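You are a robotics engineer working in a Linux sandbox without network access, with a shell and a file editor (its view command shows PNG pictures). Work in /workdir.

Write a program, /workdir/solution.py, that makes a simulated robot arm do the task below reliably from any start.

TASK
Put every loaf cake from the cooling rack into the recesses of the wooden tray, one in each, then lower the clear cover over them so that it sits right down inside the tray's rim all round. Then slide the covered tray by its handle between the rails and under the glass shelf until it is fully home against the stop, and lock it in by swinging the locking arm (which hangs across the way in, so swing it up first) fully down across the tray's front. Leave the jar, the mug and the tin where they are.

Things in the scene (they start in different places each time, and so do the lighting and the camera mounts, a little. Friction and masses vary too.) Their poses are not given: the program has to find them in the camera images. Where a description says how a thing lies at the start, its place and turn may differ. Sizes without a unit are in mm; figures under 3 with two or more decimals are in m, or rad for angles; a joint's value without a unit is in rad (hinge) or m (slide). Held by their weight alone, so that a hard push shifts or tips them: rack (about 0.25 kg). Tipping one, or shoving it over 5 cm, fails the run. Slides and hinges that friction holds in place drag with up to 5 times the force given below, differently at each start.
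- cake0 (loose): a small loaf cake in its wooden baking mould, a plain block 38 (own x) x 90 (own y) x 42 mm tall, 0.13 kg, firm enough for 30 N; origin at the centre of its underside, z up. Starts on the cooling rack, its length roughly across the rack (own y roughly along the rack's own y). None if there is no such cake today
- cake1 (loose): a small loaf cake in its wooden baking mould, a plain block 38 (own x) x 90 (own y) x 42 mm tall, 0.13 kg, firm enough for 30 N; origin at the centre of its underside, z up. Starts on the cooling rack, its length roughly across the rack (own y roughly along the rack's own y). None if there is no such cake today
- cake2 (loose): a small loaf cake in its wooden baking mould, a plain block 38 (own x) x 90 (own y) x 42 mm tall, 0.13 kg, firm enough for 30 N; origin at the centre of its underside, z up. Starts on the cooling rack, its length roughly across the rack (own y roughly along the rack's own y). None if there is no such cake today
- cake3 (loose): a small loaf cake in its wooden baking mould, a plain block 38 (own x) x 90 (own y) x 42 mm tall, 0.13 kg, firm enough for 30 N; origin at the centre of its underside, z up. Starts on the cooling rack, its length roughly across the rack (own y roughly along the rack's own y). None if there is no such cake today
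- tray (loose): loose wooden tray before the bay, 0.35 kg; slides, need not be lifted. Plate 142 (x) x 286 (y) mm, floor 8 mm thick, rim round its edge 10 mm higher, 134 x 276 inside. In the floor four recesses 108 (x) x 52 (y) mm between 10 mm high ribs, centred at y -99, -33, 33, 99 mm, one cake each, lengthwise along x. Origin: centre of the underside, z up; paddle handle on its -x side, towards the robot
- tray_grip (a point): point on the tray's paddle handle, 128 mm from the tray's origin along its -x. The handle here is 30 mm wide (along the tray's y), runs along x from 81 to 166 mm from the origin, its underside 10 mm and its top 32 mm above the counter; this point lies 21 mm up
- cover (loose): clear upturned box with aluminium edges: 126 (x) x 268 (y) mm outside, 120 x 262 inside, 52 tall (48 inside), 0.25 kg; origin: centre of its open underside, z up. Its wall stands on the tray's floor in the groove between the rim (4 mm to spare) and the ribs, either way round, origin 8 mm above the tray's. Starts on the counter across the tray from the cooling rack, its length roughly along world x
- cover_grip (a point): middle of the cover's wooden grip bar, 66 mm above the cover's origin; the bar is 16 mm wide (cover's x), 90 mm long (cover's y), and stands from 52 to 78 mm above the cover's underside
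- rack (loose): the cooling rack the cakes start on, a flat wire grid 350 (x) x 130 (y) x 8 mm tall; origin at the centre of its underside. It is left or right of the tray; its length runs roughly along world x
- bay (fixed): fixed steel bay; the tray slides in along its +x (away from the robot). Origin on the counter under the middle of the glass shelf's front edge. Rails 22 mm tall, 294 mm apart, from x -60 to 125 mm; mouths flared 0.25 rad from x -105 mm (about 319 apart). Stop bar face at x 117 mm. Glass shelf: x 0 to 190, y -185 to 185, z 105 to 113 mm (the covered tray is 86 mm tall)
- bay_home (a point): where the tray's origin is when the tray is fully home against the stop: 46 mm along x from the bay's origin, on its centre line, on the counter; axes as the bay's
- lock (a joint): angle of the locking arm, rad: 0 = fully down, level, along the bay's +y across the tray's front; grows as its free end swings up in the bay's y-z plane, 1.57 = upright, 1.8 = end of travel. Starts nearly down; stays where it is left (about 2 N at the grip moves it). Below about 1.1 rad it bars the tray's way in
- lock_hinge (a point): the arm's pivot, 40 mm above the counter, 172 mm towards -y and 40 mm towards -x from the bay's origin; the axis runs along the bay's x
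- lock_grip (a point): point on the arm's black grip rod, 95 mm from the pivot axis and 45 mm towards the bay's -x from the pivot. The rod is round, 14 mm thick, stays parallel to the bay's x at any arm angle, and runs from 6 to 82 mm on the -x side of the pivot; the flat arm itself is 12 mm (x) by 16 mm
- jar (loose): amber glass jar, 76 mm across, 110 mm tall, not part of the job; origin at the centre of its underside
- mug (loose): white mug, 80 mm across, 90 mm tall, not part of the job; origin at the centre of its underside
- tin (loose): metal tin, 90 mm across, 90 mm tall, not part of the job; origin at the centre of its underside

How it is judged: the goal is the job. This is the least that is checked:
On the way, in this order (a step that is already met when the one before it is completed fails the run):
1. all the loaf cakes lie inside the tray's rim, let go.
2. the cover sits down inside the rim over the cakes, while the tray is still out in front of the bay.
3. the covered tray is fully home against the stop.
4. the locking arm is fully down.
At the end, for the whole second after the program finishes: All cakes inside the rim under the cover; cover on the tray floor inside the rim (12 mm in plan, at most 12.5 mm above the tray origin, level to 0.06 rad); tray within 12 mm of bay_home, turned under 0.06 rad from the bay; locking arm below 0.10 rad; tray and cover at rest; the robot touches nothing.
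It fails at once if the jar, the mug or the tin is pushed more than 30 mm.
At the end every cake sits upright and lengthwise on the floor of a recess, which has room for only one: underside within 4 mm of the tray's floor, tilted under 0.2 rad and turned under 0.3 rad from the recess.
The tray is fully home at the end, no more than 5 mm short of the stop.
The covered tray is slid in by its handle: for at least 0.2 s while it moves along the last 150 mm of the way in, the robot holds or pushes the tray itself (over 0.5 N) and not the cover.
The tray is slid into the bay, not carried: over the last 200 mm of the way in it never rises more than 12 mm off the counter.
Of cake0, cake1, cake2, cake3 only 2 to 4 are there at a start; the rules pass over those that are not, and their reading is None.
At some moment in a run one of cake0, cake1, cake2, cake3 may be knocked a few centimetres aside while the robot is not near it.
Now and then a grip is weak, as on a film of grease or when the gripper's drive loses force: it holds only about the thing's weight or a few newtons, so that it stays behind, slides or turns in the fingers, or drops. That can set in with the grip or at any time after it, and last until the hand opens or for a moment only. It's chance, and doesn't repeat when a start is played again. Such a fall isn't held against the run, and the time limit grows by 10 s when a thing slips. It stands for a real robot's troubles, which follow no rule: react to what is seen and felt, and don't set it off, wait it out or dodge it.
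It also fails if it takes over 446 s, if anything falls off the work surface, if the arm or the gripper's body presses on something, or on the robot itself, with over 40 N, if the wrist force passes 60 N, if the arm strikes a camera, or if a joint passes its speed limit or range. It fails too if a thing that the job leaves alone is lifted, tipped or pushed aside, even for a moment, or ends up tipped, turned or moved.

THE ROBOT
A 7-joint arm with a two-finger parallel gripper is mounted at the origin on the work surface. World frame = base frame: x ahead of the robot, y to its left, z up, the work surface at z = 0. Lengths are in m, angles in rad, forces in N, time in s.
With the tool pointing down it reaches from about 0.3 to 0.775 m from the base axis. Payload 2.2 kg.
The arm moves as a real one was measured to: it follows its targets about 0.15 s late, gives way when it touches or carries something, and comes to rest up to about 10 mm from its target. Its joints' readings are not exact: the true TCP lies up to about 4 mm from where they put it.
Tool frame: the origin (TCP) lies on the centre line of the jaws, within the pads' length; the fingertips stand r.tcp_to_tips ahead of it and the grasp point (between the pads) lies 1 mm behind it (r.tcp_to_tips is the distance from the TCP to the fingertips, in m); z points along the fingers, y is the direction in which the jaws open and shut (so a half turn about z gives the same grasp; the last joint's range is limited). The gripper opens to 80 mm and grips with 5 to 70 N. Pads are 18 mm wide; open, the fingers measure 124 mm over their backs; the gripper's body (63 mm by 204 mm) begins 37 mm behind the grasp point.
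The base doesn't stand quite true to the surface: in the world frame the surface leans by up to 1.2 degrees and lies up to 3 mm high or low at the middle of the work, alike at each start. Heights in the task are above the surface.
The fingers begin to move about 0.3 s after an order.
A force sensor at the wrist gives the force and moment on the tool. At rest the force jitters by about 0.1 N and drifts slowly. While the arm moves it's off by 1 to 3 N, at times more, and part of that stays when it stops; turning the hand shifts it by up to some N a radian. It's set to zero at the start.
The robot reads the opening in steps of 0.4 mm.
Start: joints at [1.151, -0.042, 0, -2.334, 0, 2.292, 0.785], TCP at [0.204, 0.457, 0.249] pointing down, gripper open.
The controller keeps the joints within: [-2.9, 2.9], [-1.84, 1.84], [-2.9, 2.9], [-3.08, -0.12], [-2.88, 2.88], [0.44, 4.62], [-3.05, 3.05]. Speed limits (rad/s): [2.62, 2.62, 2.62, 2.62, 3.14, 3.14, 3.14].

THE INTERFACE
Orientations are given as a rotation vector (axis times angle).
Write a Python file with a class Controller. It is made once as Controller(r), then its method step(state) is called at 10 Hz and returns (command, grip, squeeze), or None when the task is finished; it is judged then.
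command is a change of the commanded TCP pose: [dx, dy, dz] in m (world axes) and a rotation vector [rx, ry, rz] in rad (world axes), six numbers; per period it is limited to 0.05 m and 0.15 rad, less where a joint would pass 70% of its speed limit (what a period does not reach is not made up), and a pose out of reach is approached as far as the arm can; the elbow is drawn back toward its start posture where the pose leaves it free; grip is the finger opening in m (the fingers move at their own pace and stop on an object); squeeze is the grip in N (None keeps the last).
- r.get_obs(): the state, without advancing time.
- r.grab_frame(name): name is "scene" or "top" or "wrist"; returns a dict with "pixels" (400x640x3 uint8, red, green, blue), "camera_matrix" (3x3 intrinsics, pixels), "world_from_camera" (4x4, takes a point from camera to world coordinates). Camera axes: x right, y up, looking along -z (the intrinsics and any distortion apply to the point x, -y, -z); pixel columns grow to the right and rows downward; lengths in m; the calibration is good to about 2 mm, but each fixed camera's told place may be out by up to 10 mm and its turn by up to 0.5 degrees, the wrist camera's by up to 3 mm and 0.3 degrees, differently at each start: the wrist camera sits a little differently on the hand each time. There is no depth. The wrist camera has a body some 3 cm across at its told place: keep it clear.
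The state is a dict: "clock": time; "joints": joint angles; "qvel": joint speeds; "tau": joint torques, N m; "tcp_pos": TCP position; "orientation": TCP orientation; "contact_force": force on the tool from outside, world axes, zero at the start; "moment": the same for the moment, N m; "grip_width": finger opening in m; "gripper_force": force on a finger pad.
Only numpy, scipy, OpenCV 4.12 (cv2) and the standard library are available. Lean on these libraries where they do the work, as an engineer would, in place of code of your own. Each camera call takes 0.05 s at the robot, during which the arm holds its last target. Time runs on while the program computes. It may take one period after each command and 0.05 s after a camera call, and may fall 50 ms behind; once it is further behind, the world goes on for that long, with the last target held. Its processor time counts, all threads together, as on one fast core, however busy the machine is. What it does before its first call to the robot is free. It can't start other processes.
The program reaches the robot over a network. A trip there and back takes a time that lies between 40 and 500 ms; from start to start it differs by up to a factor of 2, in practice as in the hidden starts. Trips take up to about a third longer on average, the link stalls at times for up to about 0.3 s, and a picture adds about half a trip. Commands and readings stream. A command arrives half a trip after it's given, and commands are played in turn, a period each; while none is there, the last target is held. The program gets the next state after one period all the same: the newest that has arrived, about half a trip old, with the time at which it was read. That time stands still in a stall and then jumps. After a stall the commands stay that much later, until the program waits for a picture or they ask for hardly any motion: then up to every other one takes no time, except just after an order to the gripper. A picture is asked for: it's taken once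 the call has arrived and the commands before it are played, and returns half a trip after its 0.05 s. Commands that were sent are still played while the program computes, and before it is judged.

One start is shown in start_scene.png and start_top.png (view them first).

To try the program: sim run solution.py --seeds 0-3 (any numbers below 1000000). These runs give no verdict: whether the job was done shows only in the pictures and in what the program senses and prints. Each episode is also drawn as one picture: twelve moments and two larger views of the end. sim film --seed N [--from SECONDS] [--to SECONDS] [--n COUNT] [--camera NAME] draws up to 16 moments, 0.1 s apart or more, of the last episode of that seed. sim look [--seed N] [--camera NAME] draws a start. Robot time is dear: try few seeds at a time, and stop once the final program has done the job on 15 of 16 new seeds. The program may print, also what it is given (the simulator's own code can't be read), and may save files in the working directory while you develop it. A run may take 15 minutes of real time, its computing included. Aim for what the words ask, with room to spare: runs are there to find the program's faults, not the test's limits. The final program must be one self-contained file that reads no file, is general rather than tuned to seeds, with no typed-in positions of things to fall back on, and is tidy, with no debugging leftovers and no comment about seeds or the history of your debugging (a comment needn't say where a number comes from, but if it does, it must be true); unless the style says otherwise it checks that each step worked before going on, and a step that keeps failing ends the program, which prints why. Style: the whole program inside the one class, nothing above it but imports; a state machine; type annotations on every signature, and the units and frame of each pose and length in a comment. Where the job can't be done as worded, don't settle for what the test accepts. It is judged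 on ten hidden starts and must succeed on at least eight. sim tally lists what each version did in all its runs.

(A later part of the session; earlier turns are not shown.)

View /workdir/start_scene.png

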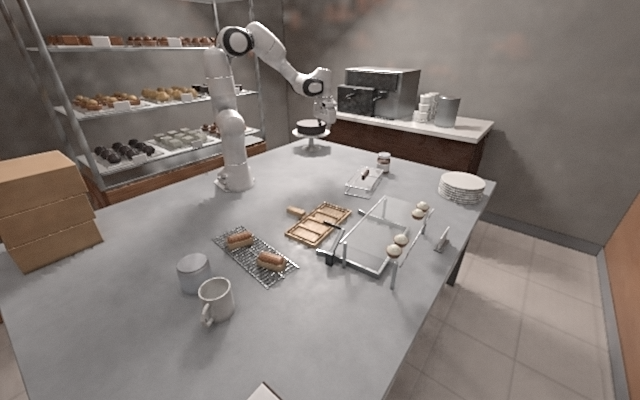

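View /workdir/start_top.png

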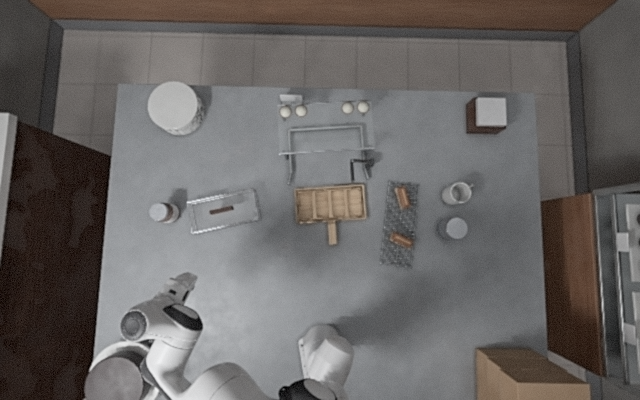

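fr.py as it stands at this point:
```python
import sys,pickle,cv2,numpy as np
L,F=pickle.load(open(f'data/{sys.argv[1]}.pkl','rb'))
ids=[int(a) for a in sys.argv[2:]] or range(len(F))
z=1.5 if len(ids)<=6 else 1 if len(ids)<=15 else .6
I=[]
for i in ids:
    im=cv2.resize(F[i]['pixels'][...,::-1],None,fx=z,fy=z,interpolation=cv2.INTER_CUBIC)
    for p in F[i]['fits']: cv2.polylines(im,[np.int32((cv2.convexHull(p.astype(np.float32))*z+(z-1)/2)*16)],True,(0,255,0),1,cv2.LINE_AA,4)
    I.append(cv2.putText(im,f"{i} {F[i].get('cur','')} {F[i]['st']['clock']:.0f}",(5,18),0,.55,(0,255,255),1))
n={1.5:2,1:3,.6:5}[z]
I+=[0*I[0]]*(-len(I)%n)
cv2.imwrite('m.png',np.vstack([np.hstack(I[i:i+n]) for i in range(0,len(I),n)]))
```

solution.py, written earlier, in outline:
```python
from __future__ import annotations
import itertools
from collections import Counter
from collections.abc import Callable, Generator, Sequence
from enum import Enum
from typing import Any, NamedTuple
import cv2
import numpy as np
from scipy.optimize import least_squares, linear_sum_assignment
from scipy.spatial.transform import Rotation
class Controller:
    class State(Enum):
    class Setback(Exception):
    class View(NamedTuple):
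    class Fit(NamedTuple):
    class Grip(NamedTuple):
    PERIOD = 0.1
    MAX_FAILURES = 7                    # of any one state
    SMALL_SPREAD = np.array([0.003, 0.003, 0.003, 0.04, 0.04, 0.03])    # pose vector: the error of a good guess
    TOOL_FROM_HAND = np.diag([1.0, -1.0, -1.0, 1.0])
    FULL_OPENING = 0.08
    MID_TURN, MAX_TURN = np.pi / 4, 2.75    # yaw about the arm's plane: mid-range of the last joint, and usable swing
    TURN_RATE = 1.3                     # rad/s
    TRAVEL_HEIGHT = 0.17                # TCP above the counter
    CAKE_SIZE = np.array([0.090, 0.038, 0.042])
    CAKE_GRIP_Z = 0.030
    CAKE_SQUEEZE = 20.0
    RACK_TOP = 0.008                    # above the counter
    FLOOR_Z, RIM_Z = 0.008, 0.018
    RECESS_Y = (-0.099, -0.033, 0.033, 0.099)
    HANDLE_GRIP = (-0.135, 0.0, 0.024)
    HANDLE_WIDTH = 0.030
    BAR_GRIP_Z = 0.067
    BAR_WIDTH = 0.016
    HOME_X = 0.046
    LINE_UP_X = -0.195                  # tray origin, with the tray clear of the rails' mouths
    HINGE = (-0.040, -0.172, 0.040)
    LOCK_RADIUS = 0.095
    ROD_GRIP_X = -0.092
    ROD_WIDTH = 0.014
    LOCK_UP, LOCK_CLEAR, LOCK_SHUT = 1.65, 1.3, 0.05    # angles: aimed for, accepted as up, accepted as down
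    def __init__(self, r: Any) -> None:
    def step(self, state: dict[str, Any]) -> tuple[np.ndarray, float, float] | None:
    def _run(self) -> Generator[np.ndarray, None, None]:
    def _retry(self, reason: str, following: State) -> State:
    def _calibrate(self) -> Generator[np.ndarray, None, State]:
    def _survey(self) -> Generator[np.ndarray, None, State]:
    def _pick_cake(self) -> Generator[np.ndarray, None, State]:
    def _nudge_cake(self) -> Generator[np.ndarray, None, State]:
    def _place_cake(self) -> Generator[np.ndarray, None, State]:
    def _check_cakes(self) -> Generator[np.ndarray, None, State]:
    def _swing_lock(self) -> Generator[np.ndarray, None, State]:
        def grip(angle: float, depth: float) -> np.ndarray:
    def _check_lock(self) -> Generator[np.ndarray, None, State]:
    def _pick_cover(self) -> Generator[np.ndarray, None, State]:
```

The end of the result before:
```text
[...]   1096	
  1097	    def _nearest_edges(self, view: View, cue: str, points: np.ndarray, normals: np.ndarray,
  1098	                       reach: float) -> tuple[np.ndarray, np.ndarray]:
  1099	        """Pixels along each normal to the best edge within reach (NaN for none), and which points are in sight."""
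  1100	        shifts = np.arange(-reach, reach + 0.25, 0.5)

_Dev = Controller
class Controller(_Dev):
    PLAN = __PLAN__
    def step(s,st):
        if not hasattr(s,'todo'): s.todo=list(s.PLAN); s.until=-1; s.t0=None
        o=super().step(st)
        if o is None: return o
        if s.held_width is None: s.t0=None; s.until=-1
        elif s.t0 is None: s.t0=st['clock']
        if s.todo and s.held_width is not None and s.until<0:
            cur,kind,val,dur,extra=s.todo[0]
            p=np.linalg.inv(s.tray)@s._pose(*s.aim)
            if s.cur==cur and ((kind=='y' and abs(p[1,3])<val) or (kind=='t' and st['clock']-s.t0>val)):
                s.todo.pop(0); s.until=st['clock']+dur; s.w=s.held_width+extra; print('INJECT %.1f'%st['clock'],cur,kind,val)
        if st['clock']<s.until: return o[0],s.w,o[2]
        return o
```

```bash
cd /workdir && cat -n solution.py | sed -n 1100,1300p; cut -c1-220 data/694106.txt | sed -n 1,200p
```

View /workdir/pics/film_12_13.png

```text
  1100	        shifts = np.arange(-reach, reach + 0.25, 0.5)
  1101	        strength = self._edge_strength(view, cue, points, normals, shifts)
  1102	        visible = np.isfinite(strength).all(axis=1)
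  1103	        strength = np.nan_to_num(strength)
  1104	        best = np.argmax(strength * np.exp(-0.5 * (shifts / reach) ** 2), axis=1)
  1105	        inner = np.clip(best, 1, len(shifts) - 2)
  1106	        before, peak, after = np.take_along_axis(strength, inner[:, None] + (-1, 0, 1), axis=1).T
  1107	        vertex = np.clip(0.25 * (before - after) / np.minimum(before - 2 * peak + after, -1e-6), -0.5, 0.5)
  1108	        return np.where(visible & (best == inner) & (peak > 3.0), shifts[inner] + vertex, np.nan), visible
  1109	
  1110	    def _outline_contrast(self, view: View, points: np.ndarray, cue: str) -> float:
  1111	        """Mean steepness, capped, of the cue's fall across the outline of a convex part with these corners."""
  1112	        pixels = self._project(view, points)
  1113	        weights, normals = self._hull_samples(pixels)
  1114	        strength = self._edge_strength(view, cue, weights @ pixels, normals, np.arange(-1.5, 1.75, 0.5))
  1115	        return float(np.clip(np.nan_to_num(strength).max(axis=1), 0, 10).mean())
  1116	
  1117	    # ------------------------------------------------------------------ geometry
  1118	
  1119	    def _build_models(self) -> None:
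  1120	        """Shapes, each in its thing's frame: parts (corners and cue) to fit, and point clouds to keep clear of."""
  1121	        box, cloud = self._box, self._cloud
  1122	        loaf = np.vstack([self._rounded(0.0424, 0.0172, 0.0114, 0.0266), self._rounded(0.0405, 0.0152, 0.0098, 0.0374)])
  1123	        mould = box((-0.045, 0.045), (-0.019, 0.019), (0.0, 0.0262))
  1124	        self.cake_parts = [(box((-0.0307, 0.0307), (-0.0021, 0.0021), (0.042,)), "grey"),       # stripe along the top
  1125	                           (loaf, "red"), (np.vstack([loaf, mould[1::2]]), "any")]              # a recess hides the mould's foot
  1126	        self.held_cake_parts = self.cake_parts + [(np.vstack([loaf, mould]), "any")]
  1127	        self.cake_block = box((-0.045, 0.045), (-0.019, 0.019), (0.0, 0.042))
  1128	        self.cake_cloud = cloud(self.cake_block)
  1129	
  1130	        rim = box((-0.071, 0.071), (-0.143, 0.143), (self.RIM_Z,))
  1131	        self.tray_parts = [(rim, "warm"), (box((-0.166, -0.081), (-0.015, 0.015), (0.010, 0.031)), "warm")]
  1132	        self.tray_cloud = np.vstack([cloud(rim), cloud(box((-0.166, -0.081), (-0.015, 0.015), (0.032,)))])
  1133	
  1134	        bar = np.vstack([self._rounded(0.044, 0.0076, 0.002, z) for z in (0.052, 0.076)])
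  1135	        lid = box((-0.134, 0.134), (-0.063, 0.063), (0.052,))
  1136	        self.cover_parts = [(bar, "bar"), (lid, "metal"),      # outer and inner side of the top's aluminium edge
  1137	                            (box((-0.131, 0.131), (-0.060, 0.060), (0.052,)), "not metal")]
  1138	        self.cover_block = box((-0.134, 0.134), (-0.063, 0.063), (0.0, 0.052))
  1139	        self.cover_cloud = np.vstack([cloud(lid, 0.015), cloud(bar)])
  1140	
  1141	        straight = np.array([(-0.060, 0.147, 0.022), (0.020, 0.147, 0.022), (0.020, 0.157, 0.022), (-0.060, 0.157, 0.022)])
  1142	        mouth = np.array([(-0.106, 0.1595, 0.022), (-0.061, 0.148, 0.022), (-0.059, 0.156, 0.022), (-0.104, 0.1675, 0.022)])
  1143	        self.rails = [top * (1, side, 1) for top in (straight, mouth) for side in (1, -1)]      # their top faces
  1144	        self.bay_cloud = np.vstack([cloud(rail) for rail in self.rails]
  1145	                                   + [cloud(box((0.0, 0.03), (-0.185, 0.185), (0.105, 0.113))),        # shelf's front
  1146	                                      cloud(box((-0.055, -0.025), (-0.2, -0.16), (0.03, 0.06)))])      # hinge post
  1147	
  1148	        # The lock's frame has its origin at the hinge, x as the bay's and y along the arm.
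  1149	        ring = self._circle(self.ROD_WIDTH / 2, 0.0)[:, (2, 0, 1)]
  1150	        self.rod = np.vstack([ring + (x, self.LOCK_RADIUS, 0.0) for x in (-0.082, -0.006)])
  1151	        self.lock_cloud = np.vstack([cloud(self.rod), cloud(box((-0.006, 0.006), (0.0, 0.103), (-0.008, 0.008)))])
  1152	
  1153	        # The round things, widened by the top camera's error; the mug and the tin are taken as one size.
  1154	        self.jar_cloud = np.vstack([self._circle(r, z) for r in (0.02, 0.046) for z in (0.04, 0.065, 0.09, 0.11)])
  1155	        self.can_cloud = np.vstack([self._circle(r, z) for r in (0.025, 0.052) for z in (0.04, 0.065, 0.09)])
  1156	
  1157	    def _lock_frame(self, bay: np.ndarray, angle: float) -> np.ndarray:
  1158	        return bay @ self._pose(*self.HINGE, roll=angle)
  1159	
  1160	    @staticmethod
  1161	    def _box(xs: Sequence[float], ys: Sequence[float], zs: Sequence[float]) -> np.ndarray:
  1162	        return np.array(list(itertools.product(xs, ys, zs)))
  1163	
  1164	    @staticmethod
  1165	    def _bounds(points: np.ndarray) -> np.ndarray:
  1166	        return np.array([points.min(axis=0), points.max(axis=0)])
  1167	
  1168	    def _cloud(self, points: np.ndarray, pitch: float = 0.012) -> np.ndarray:
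  1169	        """Points at most the pitch apart that fill the given points' bounding box."""
  1170	        return self._box(*(np.linspace(low, high, int(np.ceil((high - low) / pitch)) + 1) for low, high in self._bounds(points).T))
  1171	
  1172	    @staticmethod
  1173	    def _circle(radius: float, z: float, count: int = 24) -> np.ndarray:
  1174	        angles = (np.arange(count) + 0.5) * 2 * np.pi / count
  1175	        return np.column_stack([radius * np.cos(angles), radius * np.sin(angles), np.full(count, z)])
  1176	
  1177	    def _rounded(self, half_x: float, half_y: float, radius: float, z: float) -> np.ndarray:
  1178	        """Outline of a level rectangle with rounded corners."""
  1179	        circle = self._circle(radius, z)
  1180	        return circle + np.sign(circle) * (half_x - radius, half_y - radius, 0.0)
  1181	
  1182	    @staticmethod
  1183	    def _pose(x: float = 0.0, y: float = 0.0, z: float = 0.0, roll: float = 0.0, pitch: float = 0.0,
  1184	              yaw: float = 0.0) -> np.ndarray:
  1185	        pose = np.eye(4)
  1186	        pose[:3, :3] = Rotation.from_euler("xyz", (roll, pitch, yaw)).as_matrix()
  1187	        pose[:3, 3] = x, y, z
  1188	        return pose
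  1189	
  1190	    def _vector(self, pose: np.ndarray) -> np.ndarray:
  1191	        """The pose vector, its yaw wound as the hand's would be at that place."""
  1192	        roll, pitch, yaw = Rotation.from_matrix(pose[:3, :3]).as_euler("xyz")
  1193	        middle = np.arctan2(pose[1, 3], abs(pose[0, 3])) + self.MID_TURN
  1194	        return np.array([*pose[:3, 3], roll, pitch, middle + (yaw - middle + np.pi) % (2 * np.pi) - np.pi])
  1195	
  1196	    def _above(self, pose: np.ndarray, height: float) -> np.ndarray:
  1197	        """The level pose at the height, with the given one's place and yaw."""
  1198	        return self._pose(*pose[:2, 3], height, yaw=np.arctan2(pose[1, 0], pose[0, 0]))
  1199	
  1200	    def _flat(self, pose: np.ndarray) -> np.ndarray:
  1201	        return self._above(pose, 0.0)
  1202	
  1203	    @staticmethod
  1204	    def _distance(a: np.ndarray, b: np.ndarray) -> float:
  1205	        """Distance in plan between two poses."""
  1206	        return float(np.linalg.norm((a - b)[:2, 3]))
  1207	
  1208	    @staticmethod
  1209	    def _apply(pose: np.ndarray, points: np.ndarray) -> np.ndarray:
  1210	        return points @ pose[:3, :3].T + pose[:3, 3]
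0.0 == _calibrate
4.7   fit#2 ['warm', 'warm'] [97 83] [100 100] [  0.7  -1.    3.6  16.9 -11.7   9.3]
12.3   fit#6 ['warm', 'warm', 'warm'] [97 99 98] [100  53 100] [-0.4  1.5  0.   3.4  6.4 -0.6  0.3  1.6  0.2  3.2]
12.3   fit#6 ['dark', 'dark', 'any'] [ 73  81  85 100  78  64  71  60  72  95] [100  93  96  80  64  51 100 100 100 100] [ 0.  -0.3  0.7  0.   0.  -3.5  6.9]
12.3 lag 0.69 ground [ 0.   0.  -1.8 19.6 -7.5 -0. ] fix [-1.6  0.6 -0.  -3.2  0.2  0.1] top [-8.7 -5.6] tray [ 557.3   63.4    0.     0.     0.  -111.2] bay [762.6  44.    0.7   0.    0.  -39.6] rel [-205.9   11.2   -0.
12.3 == _survey
12.3 [-277.2  220.6    8.     0.     0.  1711.2] [-146.7  241.2    8.     0.     0.  1951.2]
12.3 == _pick_cake
17.6   fit#8 ['grey', 'grey'] [100 100] [100 100] [-0.6  1.2 -0.  -0.   1.9 27.8]
17.6   fit#8 ['grey', 'grey', 'red'] [100 100  93  93  56  68] [100 100 100 100 100 100] [ 0.2 -0.   0.6 -1.2 -4.   0.6]
17.6   fit#8 ['grey', 'grey'] [100 100] [100 100] [ -2.4   3.6  -0.8  -0.9  -4.7 -17.9]
17.6   fit#8 ['grey', 'grey', 'red'] [100 100  78  76  81  86] [100 100 100 100 100 100] [-0.6 -0.5  0.5 -3.2 19.6  9. ]
20.2   fit#9 ['grey', 'red', 'any'] [100  97  90] [100 100 100] [ 0.2  0.2 -0.1  3.2 -9.1 -1.1]
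22.1   settle 1.5s [-0.5 -0.4  0.5  0.4  0.2  0.2]
23.7   settle 0.1s [ 0.  -0.   0.3  0.3 -0.3  2.2]
24.8 == _place_cake
26.5   fit#10 ['grey', 'red', 'any'] [87 73 73 94] [67 48 30 38] [ 0.1  0.2  0.2  3.1  6.4 -2.9]
26.5   in hand [ -0.1   0.3 -30.2   3.5   5.9  -2.9]
28.4 SETBACK it slipped out of the fingers
28.4 == _back_off
31.6 == _check_cakes
34.8   fit#12 ['warm', 'warm', 'warm'] [99 99 57 76] [100 100  33  33] [ 0.2 -0.  -0.   0.  -0.   6.4]
34.8 [-275.8  221.1    7.8  -34.2   15.2 1704. ] [ -45.2    4.3   63.5   16.2   15.9 2727.8]
34.8 == _pick_cake
38.4   fit#14 ['grey', 'grey'] [34 27] [100 100] [ -7.5  -0.    5.4   0.  179.9  67.7]
38.4   fit#14 ['grey', 'grey', 'red'] [29 24 37 45 33 38] [100 100  91  89  89  88] [-0.8  1.5  0.9 54.3  8.5 33.7]
38.4 == _survey
40.8 [-275.8  221.1    7.8  -34.2   15.2 1704. ] [-139.4   66.6    8.     0.     0.  2273.6]
40.8 == _pick_cake
45.8   fit#17 ['grey', 'grey'] [85 67] [100 100] [-13.8  -2.1 -12.    0.1  14.5  38.5]
45.8   fit#17 ['grey', 'grey', 'red'] [66 50 45 55 82 59] [100 100 100 100 100 100] [ 0.5  0.9  2.3 26.2 39.5 13.5]
45.8 == _survey
47.9 [-275.8  221.1    7.8  -34.2   15.2 1704. ] [-139.4   66.6    8.     0.     0.  2273.6]
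47.9 == _pick_cake
52.8   fit#20 ['grey', 'grey'] [77 70] [100 100] [ -2.7  -5.8 -12.4  -0.2  18.6 -39.4]
52.8   fit#20 ['grey', 'grey', 'red'] [77 63 52 56 41 69] [100 100 100 100 100 100] [-3.3  0.4  1.9  4.1 32.5 -6. ]
55.3   fit#21 ['grey', 'red', 'any'] [50 49 50] [100 100 100] [ 1.1  0.5 -0.1  2.5  1.7 -4.4]
55.3 SETBACK it has moved
55.3 == _back_off
56.0 == _pick_cake
59.2   fit#23 ['grey', 'grey'] [78 72] [100 100] [  0.3   0.6 -11.9   0.1   3.3  38.6]
59.2   fit#23 ['grey', 'grey', 'red'] [75 60 43 51 67 51] [100 100 100 100 100 100] [ -2.9  -1.5   0.4 -34.4  40.8 -12.9]
61.9   fit#24 ['grey', 'red', 'any'] [40 53 48] [100 100 100] [-2.4  0.9 -0.5  9.3 43.1 -8.7]
61.9 SETBACK it has moved
61.9 == _back_off
62.6 == _pick_cake
66.0   fit#26 ['grey', 'grey'] [77 75] [100 100] [ -0.2  -3.6 -11.9  -0.1  37.6  37.4]
66.0   fit#26 ['grey', 'grey', 'red'] [77 70 47 57 66 61] [100 100 100 100 100 100] [-2.1 -0.2  1.3 -6.3 -0.7 -6.9]
68.7   fit#27 ['grey', 'red', 'any'] [55 46 52] [100 100 100] [-3.3  0.4 -1.3  0.2 64.  -8.8]
70.5   settle 1.4s [-0.3  0.6  0.2  0.6 -1.   0.1]
72.0   settle 0.1s [0.6 0.6 0.1 0.8 0.2 0.6]
73.1 == _place_cake
74.8   fit#28 ['grey', 'red', 'any'] [36 49 27 34] [63 53 33 41] [  0.1   2.5   2.7  -2.7   9.6 -10.1]
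74.8 SETBACK it has turned in the fingers
74.8 == _back_off
79.2   lowered -0.9 [-0.   0.2 -0.1] [-0.3  0.2 -0.9  3.3  0.   2.8]
81.8 == _check_cakes
85.7   fit#30 ['warm', 'warm', 'warm'] [99 99 63 42] [100 100  36  33] [ 0.1  0.1 -0.   0.   0.   6.6]
85.7 [-275.9  221.1    7.8  -34.2   15.2 1703.9] [-126.    78.8   59.   -21.7   27.1 2214.5]
85.7 == _pick_cake
89.7   fit#32 ['grey', 'grey'] [80 78] [100 100] [  4.9   1.  -12.2  -0.1  37.9  29.5]
89.7   fit#32 ['grey', 'grey', 'red'] [75 78 30 39 38 61] [100 100 100 100 100 100] [  0.8  -0.4   0.5 -11.1 -15.5  -5.2]
89.7 == _survey
91.7 [-276.5  289.6    8.    -0.     0.  1633.4] [-126.    78.8   59.   -21.7   27.1 2214.5]
91.7 == _pick_cake
96.8   fit#35 ['grey', 'grey'] [78 80] [100 100] [  0.   -0.2 -12.6   0.1   9.1  20.2]
96.8   fit#35 ['grey', 'grey', 'red'] [73 65 53 44 70 42] [100 100 100 100 100 100] [ -1.7  -1.8   1.9 -41.4  44.6  -7. ]
99.5   fit#36 ['grey', 'red', 'any'] [44 47 50] [100 100 100] [-3.5  0.6 -1.4 -5.9 58.6 -5.4]
99.5 SETBACK it has moved
99.5 == _back_off
100.2 == _pick_cake
103.5   fit#38 ['grey', 'grey'] [87 82] [100 100] [  6.   -3.2 -12.9  -0.   22.9  32.8]
103.5   fit#38 ['grey', 'grey', 'red'] [84 82 39 43 54 41] [100 100 100 100 100 100] [  2.3  -0.8   2.9 -24.1 -39.8  -3.3]
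106.1   fit#39 ['grey', 'red', 'any'] [64 28 29] [100 100 100] [-1.6 -0.  -1.9 -9.9 31.7 -8.5]
106.1 SETBACK it has moved
106.1 == _back_off
106.8 == _back_off
```

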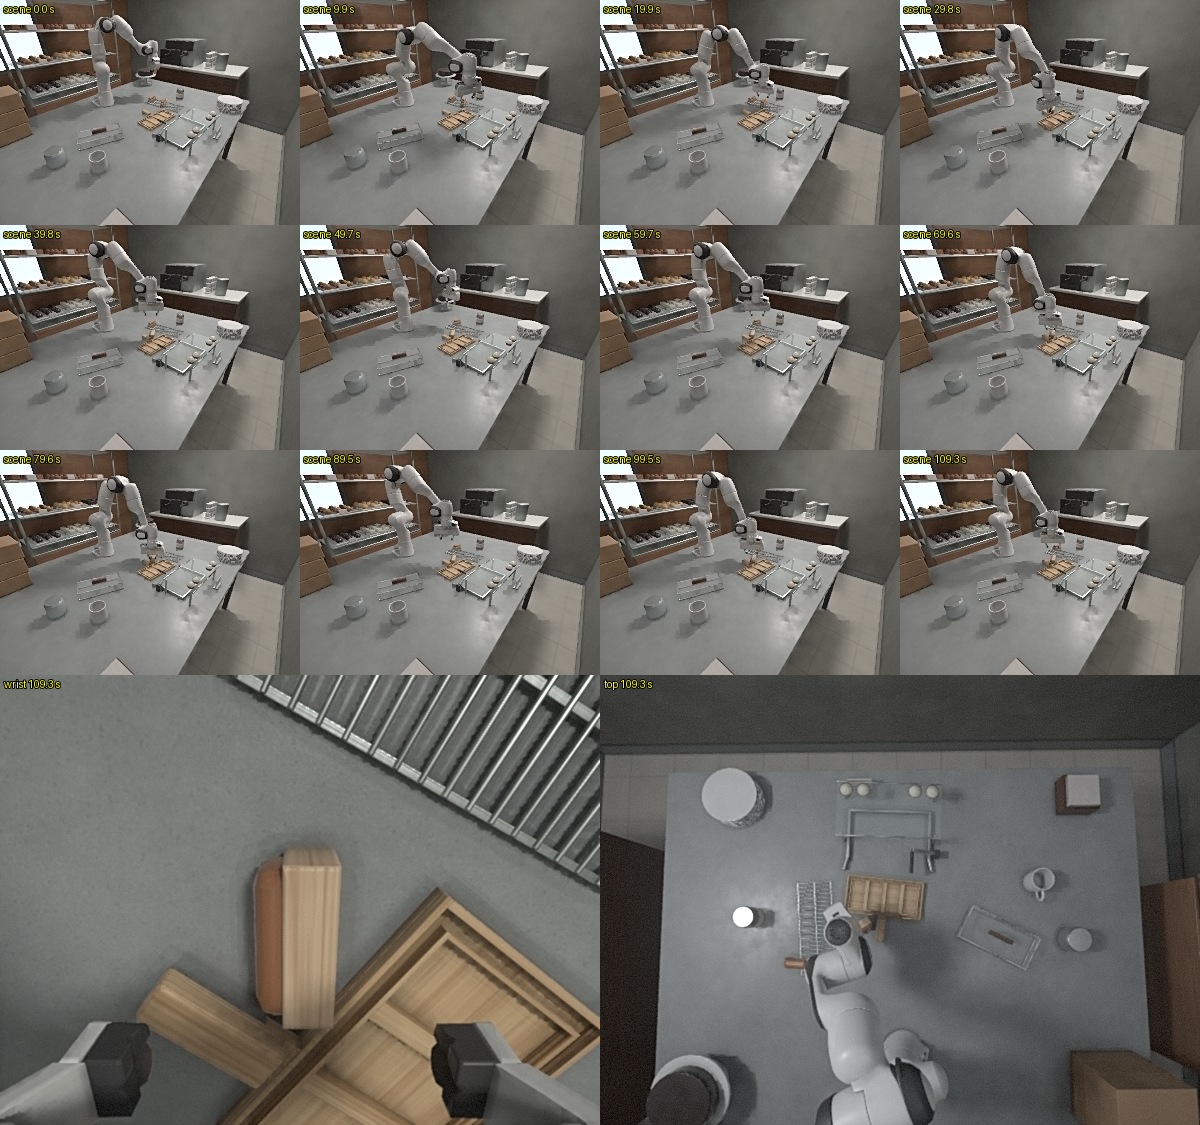

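```bash
cd /workdir && sim film --seed 22 --from 234 --to 240 --n 12 --camera wrist; sim film --seed 22 --from 234 --to 240 --n 12 --camera scene; ls -t pics | head -3
```

```text
picture: /workdir/pics/part_0_22.png
picture: /workdir/pics/part_1_22.png
part_1_22.png
part_0_22.png
film_13_22.png
```

View /workdir/pics/part_0_22.png

View /workdir/pics/part_1_22.png

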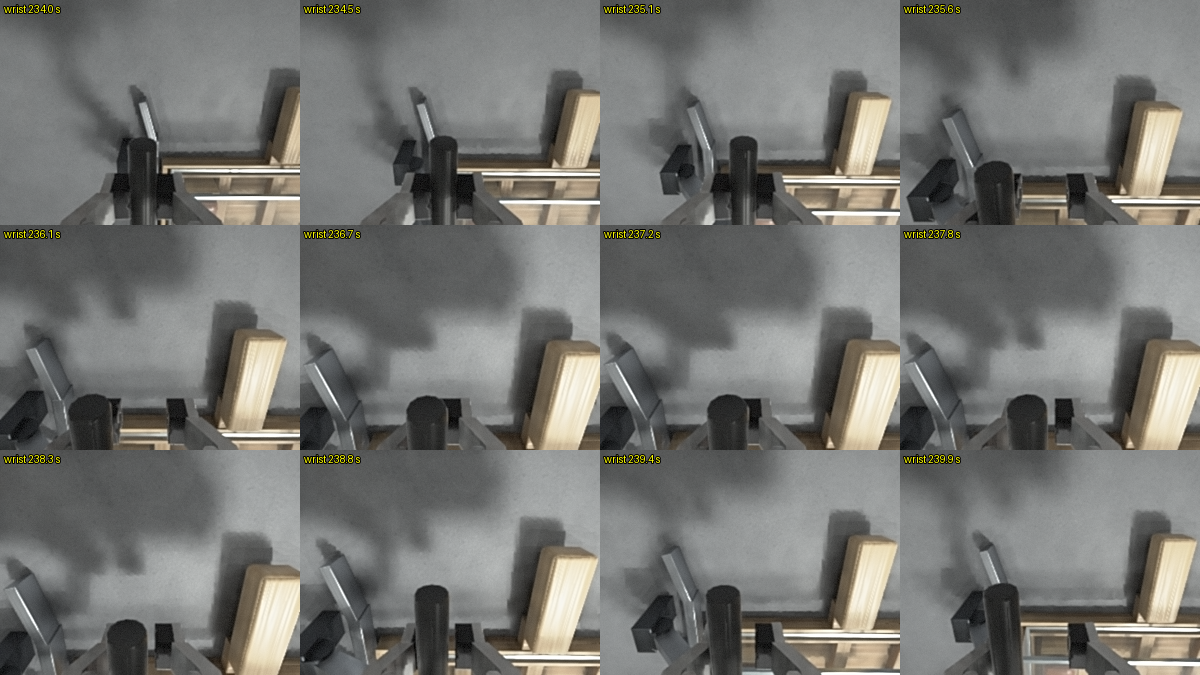

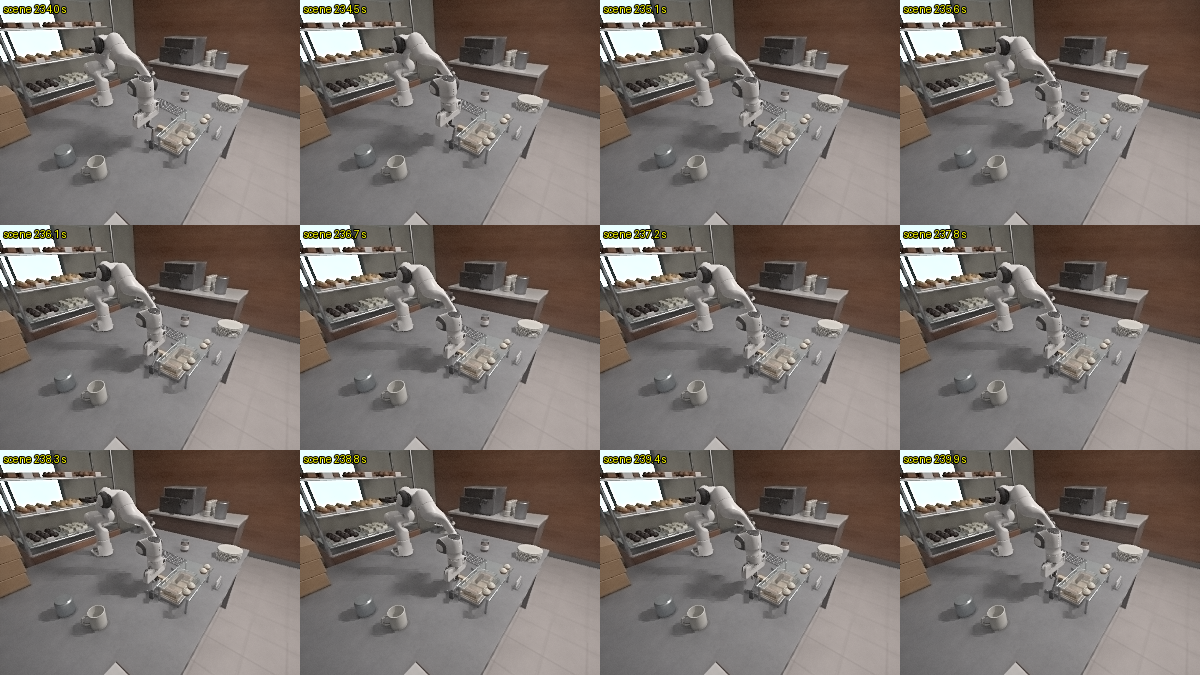

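```bash
cd /workdir && cat > ik.py <<'E'
import numpy as np
from scipy.spatial.transform import Rotation as R
from solution import Controller as C
P=C._pose
DH=[(0,.333,0),(0,0,-np.pi/2),(0,.316,np.pi/2),(.0825,0,np.pi/2),(-.0825,.384,-np.pi/2),(0,0,np.pi/2),(.088,0,np.pi/2)]
lo=np.array([-2.9,-1.84,-2.9,-3.08,-2.88,.44,-3.05]);hi=np.array([2.9,1.84,2.9,-.12,2.88,4.62,3.05])
q0=np.array([1.151,-.042,0,-2.334,0,2.292,.785])
def fk(q):
    T=np.eye(4);Z=[];O=[]
    for (a,d,al),t in zip(DH,q):
        c,s,ca,sa=np.cos(t),np.sin(t),np.cos(al),np.sin(al)
        T=T@np.array([[c,-s,0,a],[s*ca,c*ca,-sa,-d*sa],[s*sa,c*sa,ca,d*ca],[0,0,0,1]]);Z.append(T[:3,2]);O.append(T[:3,3])
    T=T@P(z=.2104,yaw=-np.pi/4)
    J=np.array([np.r_[np.cross(z,T[:3,3]-o),z] for z,o in zip(Z,O)]).T
    return T,J,O
def track(q,H):
    G=H@np.diag([1,-1,-1,1.])
    for _ in range(4):
        T,J,_o=fk(q); e=np.r_[(G-T)[:3,3],R.from_matrix(G[:3,:3]@T[:3,:3].T).as_rotvec()]
        Ji=np.linalg.pinv(J,1e-3); q=q+Ji@e+.05*(np.eye(7)-Ji@J)@(q0-q)
    return q
if __name__=='__main__':
  np.set_printoptions(precision=2,suppress=True,linewidth=200)
  print(fk(q0)[0])
  for r in (.45,.55,.65,.72):
    for rel in np.arange(-1.5,3.2,np.pi/8):
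        az=.5
        q=q0.copy(); a=np.array([.204,.457,.249,0,0,1.151]); b=np.array([r*np.cos(az),r*np.sin(az),.17,0,0,az+rel])
        for v in np.linspace(a,b,25): q=track(q,P(*v))
        l=b.copy(); l[2]=.03; l[4]=-np.pi/4; h=b.copy(); h[2]=.08; h[4]=np.pi/4
        Q=[]
        for v in np.vstack([np.linspace(b,l,10),np.linspace(l,h,20)]): q=track(q,P(*v)); Q.append(q)
        Q=np.array(Q); m=np.minimum(Q-lo,hi-Q).min(0)
        print(r,'%.2f'%rel,'margin',m.min().round(2),m.argmin()+1,'rate',(np.abs(np.diff(Q,axis=0)).max()/.083).round(1),'q6',Q[:,5].min().round(2),Q[:,5].max().round(2),'q4',Q[:,3].max().round(2))
E
python3 ik.py
```

```bash
cd /workdir && python3 fr.py 694106 11 13 16 19 21 28 29 31 34 36 37 39
```

View /workdir/m.png

```text
[[ 0.41  0.91  0.    0.2 ]
 [ 0.91 -0.41 -0.    0.46]
 [-0.    0.   -1.    0.25]
 [ 0.    0.    0.    1.  ]]
0.45 -1.50 margin -0.24 7 rate 1.9 q6 2.09 2.87 q4 -2.33
0.45 -1.11 margin -0.48 7 rate 3.2 q6 1.94 2.99 q4 -2.18
0.45 -0.71 margin -0.64 7 rate 5.3 q6 1.81 3.04 q4 -2.04
0.45 -0.32 margin 0.31 4 rate 4.1 q6 1.73 4.07 q4 -1.95
0.45 0.07 margin 0.31 4 rate 6.7 q6 1.72 4.22 q4 -1.93
0.45 0.46 margin 0.41 4 rate 6.6 q6 1.8 3.02 q4 -1.99
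0.45 0.86 margin 0.45 4 rate 4.1 q6 1.94 2.89 q4 -2.11
0.45 1.25 margin 0.49 4 rate 3.0 q6 2.13 2.86 q4 -2.26
0.45 1.64 margin 0.52 4 rate 2.4 q6 2.2 2.85 q4 -2.29
0.45 2.03 margin 0.51 4 rate 2.5 q6 2.07 2.92 q4 -2.15
0.45 2.43 margin 0.48 4 rate 4.1 q6 1.93 3.1 q4 -2.02
0.45 2.82 margin 0.29 4 rate 6.5 q6 1.84 3.99 q4 -1.93
0.55 -1.50 margin 0.32 7 rate 1.4 q6 2.03 2.68 q4 -2.0
0.55 -1.11 margin 0.72 7 rate 1.7 q6 1.81 2.99 q4 -1.8
0.55 -0.71 margin 0.65 4 rate 1.9 q6 1.63 3.45 q4 -1.61
0.55 -0.32 margin 0.61 4 rate 2.0 q6 1.52 3.87 q4 -1.47
0.55 0.07 margin 0.6 4 rate 2.6 q6 1.5 3.98 q4 -1.43
0.55 0.46 margin 0.63 4 rate 4.8 q6 1.59 3.71 q4 -1.52
0.55 0.86 margin 0.76 4 rate 3.1 q6 1.79 2.85 q4 -1.7
0.55 1.25 margin 0.83 4 rate 1.9 q6 2.03 2.74 q4 -1.9
0.55 1.64 margin 0.87 4 rate 1.5 q6 2.23 2.69 q4 -1.98
0.55 2.03 margin 0.82 4 rate 1.7 q6 1.99 2.78 q4 -1.79
0.55 2.43 margin 0.77 4 rate 3.1 q6 1.77 3.02 q4 -1.59
0.55 2.82 margin 0.61 4 rate 5.2 q6 1.61 3.84 q4 -1.44
0.65 -1.50 margin 0.39 7 rate 1.1 q6 1.96 2.5 q4 -1.6
0.65 -1.11 margin 0.67 2 rate 1.5 q6 1.67 2.83 q4 -1.3
0.65 -0.71 margin 0.7 2 rate 1.8 q6 1.37 3.26 q4 -0.92
0.65 -0.32 margin 0.18 4 rate 5.2 q6 1.01 3.65 q4 -0.3
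0.65 0.07 margin 0.35 4 rate 5.4 q6 1.14 3.75 q4 -0.47
0.65 0.46 margin 0.31 4 rate 5.3 q6 1.1 3.52 q4 -0.43
0.65 0.86 margin 0.77 2 rate 2.0 q6 1.53 3.1 q4 -1.08
0.65 1.25 margin 0.94 2 rate 1.3 q6 1.87 2.63 q4 -1.44
0.65 1.64 margin 0.9 2 rate 1.0 q6 2.17 2.5 q4 -1.59
0.65 2.03 margin 0.76 2 rate 1.3 q6 1.81 2.63 q4 -1.28
0.65 2.43 margin 0.57 2 rate 2.5 q6 1.45 2.95 q4 -0.86
0.65 2.82 margin -1.48 4 rate 25.4 q6 0.33 2.3 q4 1.36
0.72 -1.50 margin 0.41 7 rate 0.9 q6 1.87 2.34 q4 -1.21
0.72 -1.11 margin -0.11 4 rate 8.7 q6 1.22 2.7 q4 -0.01
0.72 -0.71 margin -0.1 4 rate 36.4 q6 1.06 3.12 q4 -0.1
0.72 -0.32 margin -12.69 1 rate 120.0 q6 0.97 3.48 q4 7.34
0.72 0.07 margin -11.31 7 rate 150.2 q6 -9.71 3.58 q4 3.99
0.72 0.46 margin -23.86 1 rate 329.1 q6 0.8 3.37 q4 6.38
0.72 0.86 margin -1.3 4 rate 18.6 q6 0.54 2.96 q4 1.18
0.72 1.25 margin 0.64 2 rate 1.1 q6 1.66 2.5 q4 -0.9
0.72 1.64 margin 0.68 2 rate 0.9 q6 2.02 2.33 q4 -1.18
0.72 2.03 margin -0.21 4 rate 9.4 q6 1.22 2.52 q4 0.09
0.72 2.43 margin -150.86 3 rate 1554.0 q6 -10.0 27.43 q4 23.81
0.72 2.82 margin -116.5 4 rate 897.8 q6 -41.15 4.63 q4 0.0
```

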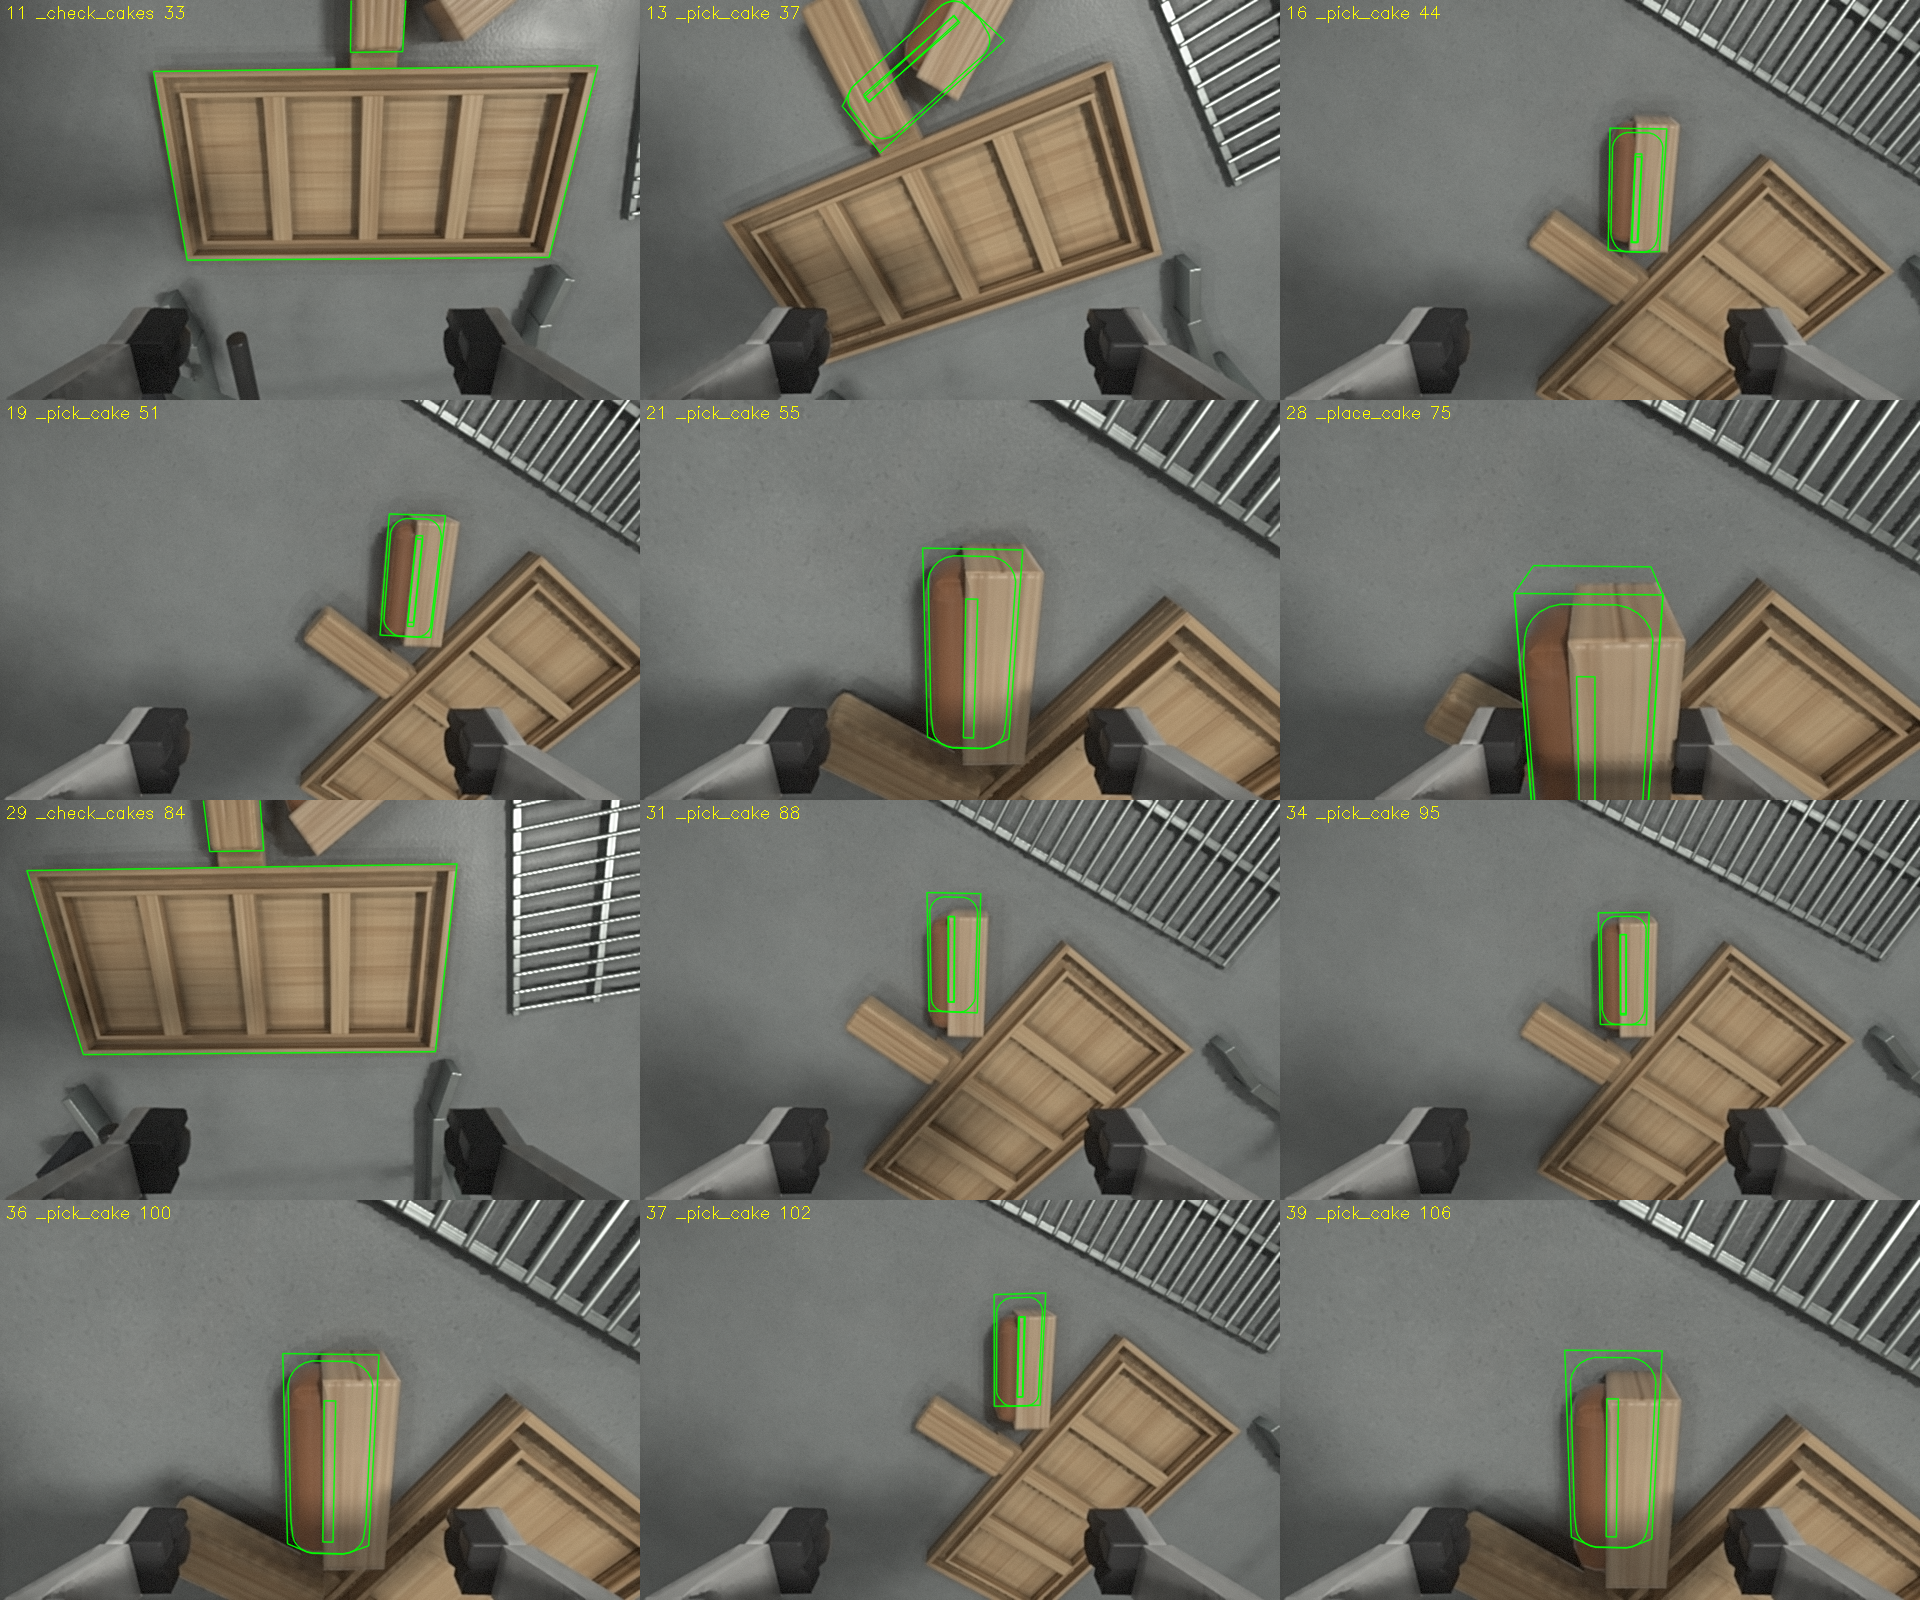

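```bash
cd /workdir && cat > ik2.py <<'E'
from ik import *
np.set_printoptions(precision=2,suppress=True,linewidth=200)
for az in (.6,-.6):
 for r in (.44,.5,.56,.62,.67):
  out=[]
  for lo_y in (np.pi/2,-np.pi/2):
    for h in (-np.pi/2,-np.pi/4,0,np.pi/4):
        q=q0.copy(); a=np.array([.204,.457,.249,0,0,1.151])
        V=lambda z,p,y: np.array([r*np.cos(az),r*np.sin(az),z,0,p,az+y])
        for v in np.linspace(a,V(.17,0,lo_y),25): q=track(q,P(*v))
        k=np.pi/4
        way=[V(.17,0,lo_y),V(.03,-k,lo_y),V(.1,-k,lo_y),V(.1,k,h),V(.07,k,h),V(.17,0,h),V(.17,0,h+2*k),V(.07,k,h+2*k),V(.1,k,h+2*k),V(.1,-k,lo_y),V(.03,-k,lo_y),V(.17,0,lo_y)]
        Q=[]
        for u,w in zip(way,way[1:]):
            n=max(int(np.linalg.norm((w-u)[3:])/.08),6)
            for v in np.linspace(u,w,n+1)[1:]: q=track(q,P(*v)); Q.append(q)
        Q=np.array(Q); m=np.minimum(Q-lo,hi-Q).min(0)
        out.append('%5.2f(%d) %4.1f'%(max(m.min(),-9),m.argmin()+1,min(np.abs(np.diff(Q,axis=0)).max()/.08,99)))
  print(az,r,' | '.join(out))
E
python3 ik2.py; cat t5.py; ls tops | head -3
```

```text
0.6 0.44  0.40(4)  3.1 |  0.42(4)  2.8 |  0.45(4)  2.8 |  0.40(4)  4.2 | -0.31(7)  2.9 | -0.31(7)  2.6 | -0.31(7)  2.8 | -0.31(7)  4.2
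0.6 0.5  0.58(4)  2.6 |  0.61(4)  2.4 |  0.64(4)  2.4 |  0.58(4)  3.7 |  0.04(7)  2.0 |  0.04(7)  1.6 |  0.04(7)  1.8 |  0.04(7)  3.7
0.6 0.56  0.77(4)  2.2 |  0.80(4)  2.1 |  0.83(4)  2.0 |  0.77(4)  3.2 |  0.25(7)  1.6 |  0.25(7)  1.4 |  0.25(7)  1.5 |  0.25(7)  3.2
0.6 0.62  0.64(2)  3.0 |  0.85(2)  1.8 |  0.64(2)  3.0 |  0.85(2)  2.9 |  0.31(7)  3.0 |  0.31(7)  1.4 |  0.31(7)  3.0 |  0.31(7)  2.9
0.6 0.67 -9.00(3) 99.0 |  0.56(2)  2.9 | -9.00(5) 99.0 |  0.56(2)  2.9 | -9.00(5) 99.0 |  0.33(7)  2.9 | -9.00(2) 99.0 |  0.33(7)  2.9
-0.6 0.44  0.43(4)  4.5 |  0.45(4)  4.5 |  0.47(4)  4.5 |  0.39(4)  4.5 |  0.18(7)  3.1 |  0.18(7)  2.6 |  0.18(7)  1.9 |  0.18(7)  4.4
-0.6 0.5  0.62(4)  2.3 |  0.64(4)  2.3 |  0.66(4)  2.3 |  0.52(4)  3.1 |  0.50(7)  2.0 |  0.50(7)  1.6 |  0.50(7)  1.6 |  0.50(7)  3.1
-0.6 0.56  0.81(4)  2.0 |  0.84(4)  1.9 |  0.86(4)  1.9 |  0.73(4)  2.7 |  0.52(7)  1.5 |  0.52(7)  1.3 |  0.52(7)  1.5 |  0.52(7)  2.7
-0.6 0.62  0.62(2)  3.0 |  0.80(2)  1.8 |  0.62(2)  3.0 |  0.81(2)  2.4 |  0.50(7)  3.0 |  0.50(7)  1.4 |  0.50(7)  3.0 |  0.50(7)  2.4
-0.6 0.67 -9.00(4) 99.0 |  0.54(2)  3.0 | -9.00(4) 99.0 |  0.55(2)  2.9 | -0.77(4) 22.2 |  0.48(7)  3.0 | -9.00(4) 99.0 |  0.48(7)  2.9
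import pickle,cv2,numpy as np,time
from solution import Controller
np.set_printoptions(precision=1,suppress=True,linewidth=200)
L,F=pickle.load(open('data/p1.pkl','rb'))
class Rb:
    tcp_to_tips=.008
    def get_obs(s): return F[2]['st']
c=Controller(Rb()); c.mount=np.linalg.inv(c._hand())@F[2]['world_from_camera']
ims=[]
for k in range(1,47):
    im=cv2.imread(f'tops/{k}.png'); f=dict(F[0],pixels=im[...,::-1].copy())
    c.tray=c._search_tray(c._view(f,False),c._pose(.5),.3); c._learn_wood(f,False,c.tray); v=c._view(f,False)
    t=time.time();c._take_stock(v)
    g=c._grid(c.tray,.8,.003)[170:340]; r=np.linalg.norm(g,axis=2)
    print(k,np.array(c.dbg),len(c.cakes),np.array([s for p,s in c._cake_patches(v,'warm',g,(r<.8)&(r>.3)&(abs(g[...,1]-c.tray[1,3])>.17),6)]),round(time.time()-t,2))
    for T,P,col in [(T,c.cake_parts[0][0],(0,255,0)) for T in c.cakes]+[(c.cover,c.cover_parts[1][0],(0,255,255)),(c.tray,c.tray_parts[0][0],(255,0,0))]+[(np.eye(4),b[b[:,2]==b[:,2].max()],(0,0,255) if b[:,2].max()>.1 else (255,0,255)) for b in c.bystanders]:
        cv2.polylines(im,[cv2.convexHull(np.int32(np.round(c._project(v,c._apply(T,P)))))],True,col,1)
    ims.append(cv2.putText(im[140:300,120:540].copy(),str(k),(5,20),0,0.6,(0,255,255),2))
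ims+=ims[:2]
cv2.imwrite('m2.png',np.vstack([np.hstack(ims[i:i+4]) for i in range(0,48,4)]))
1.png
10.png
11.png
```

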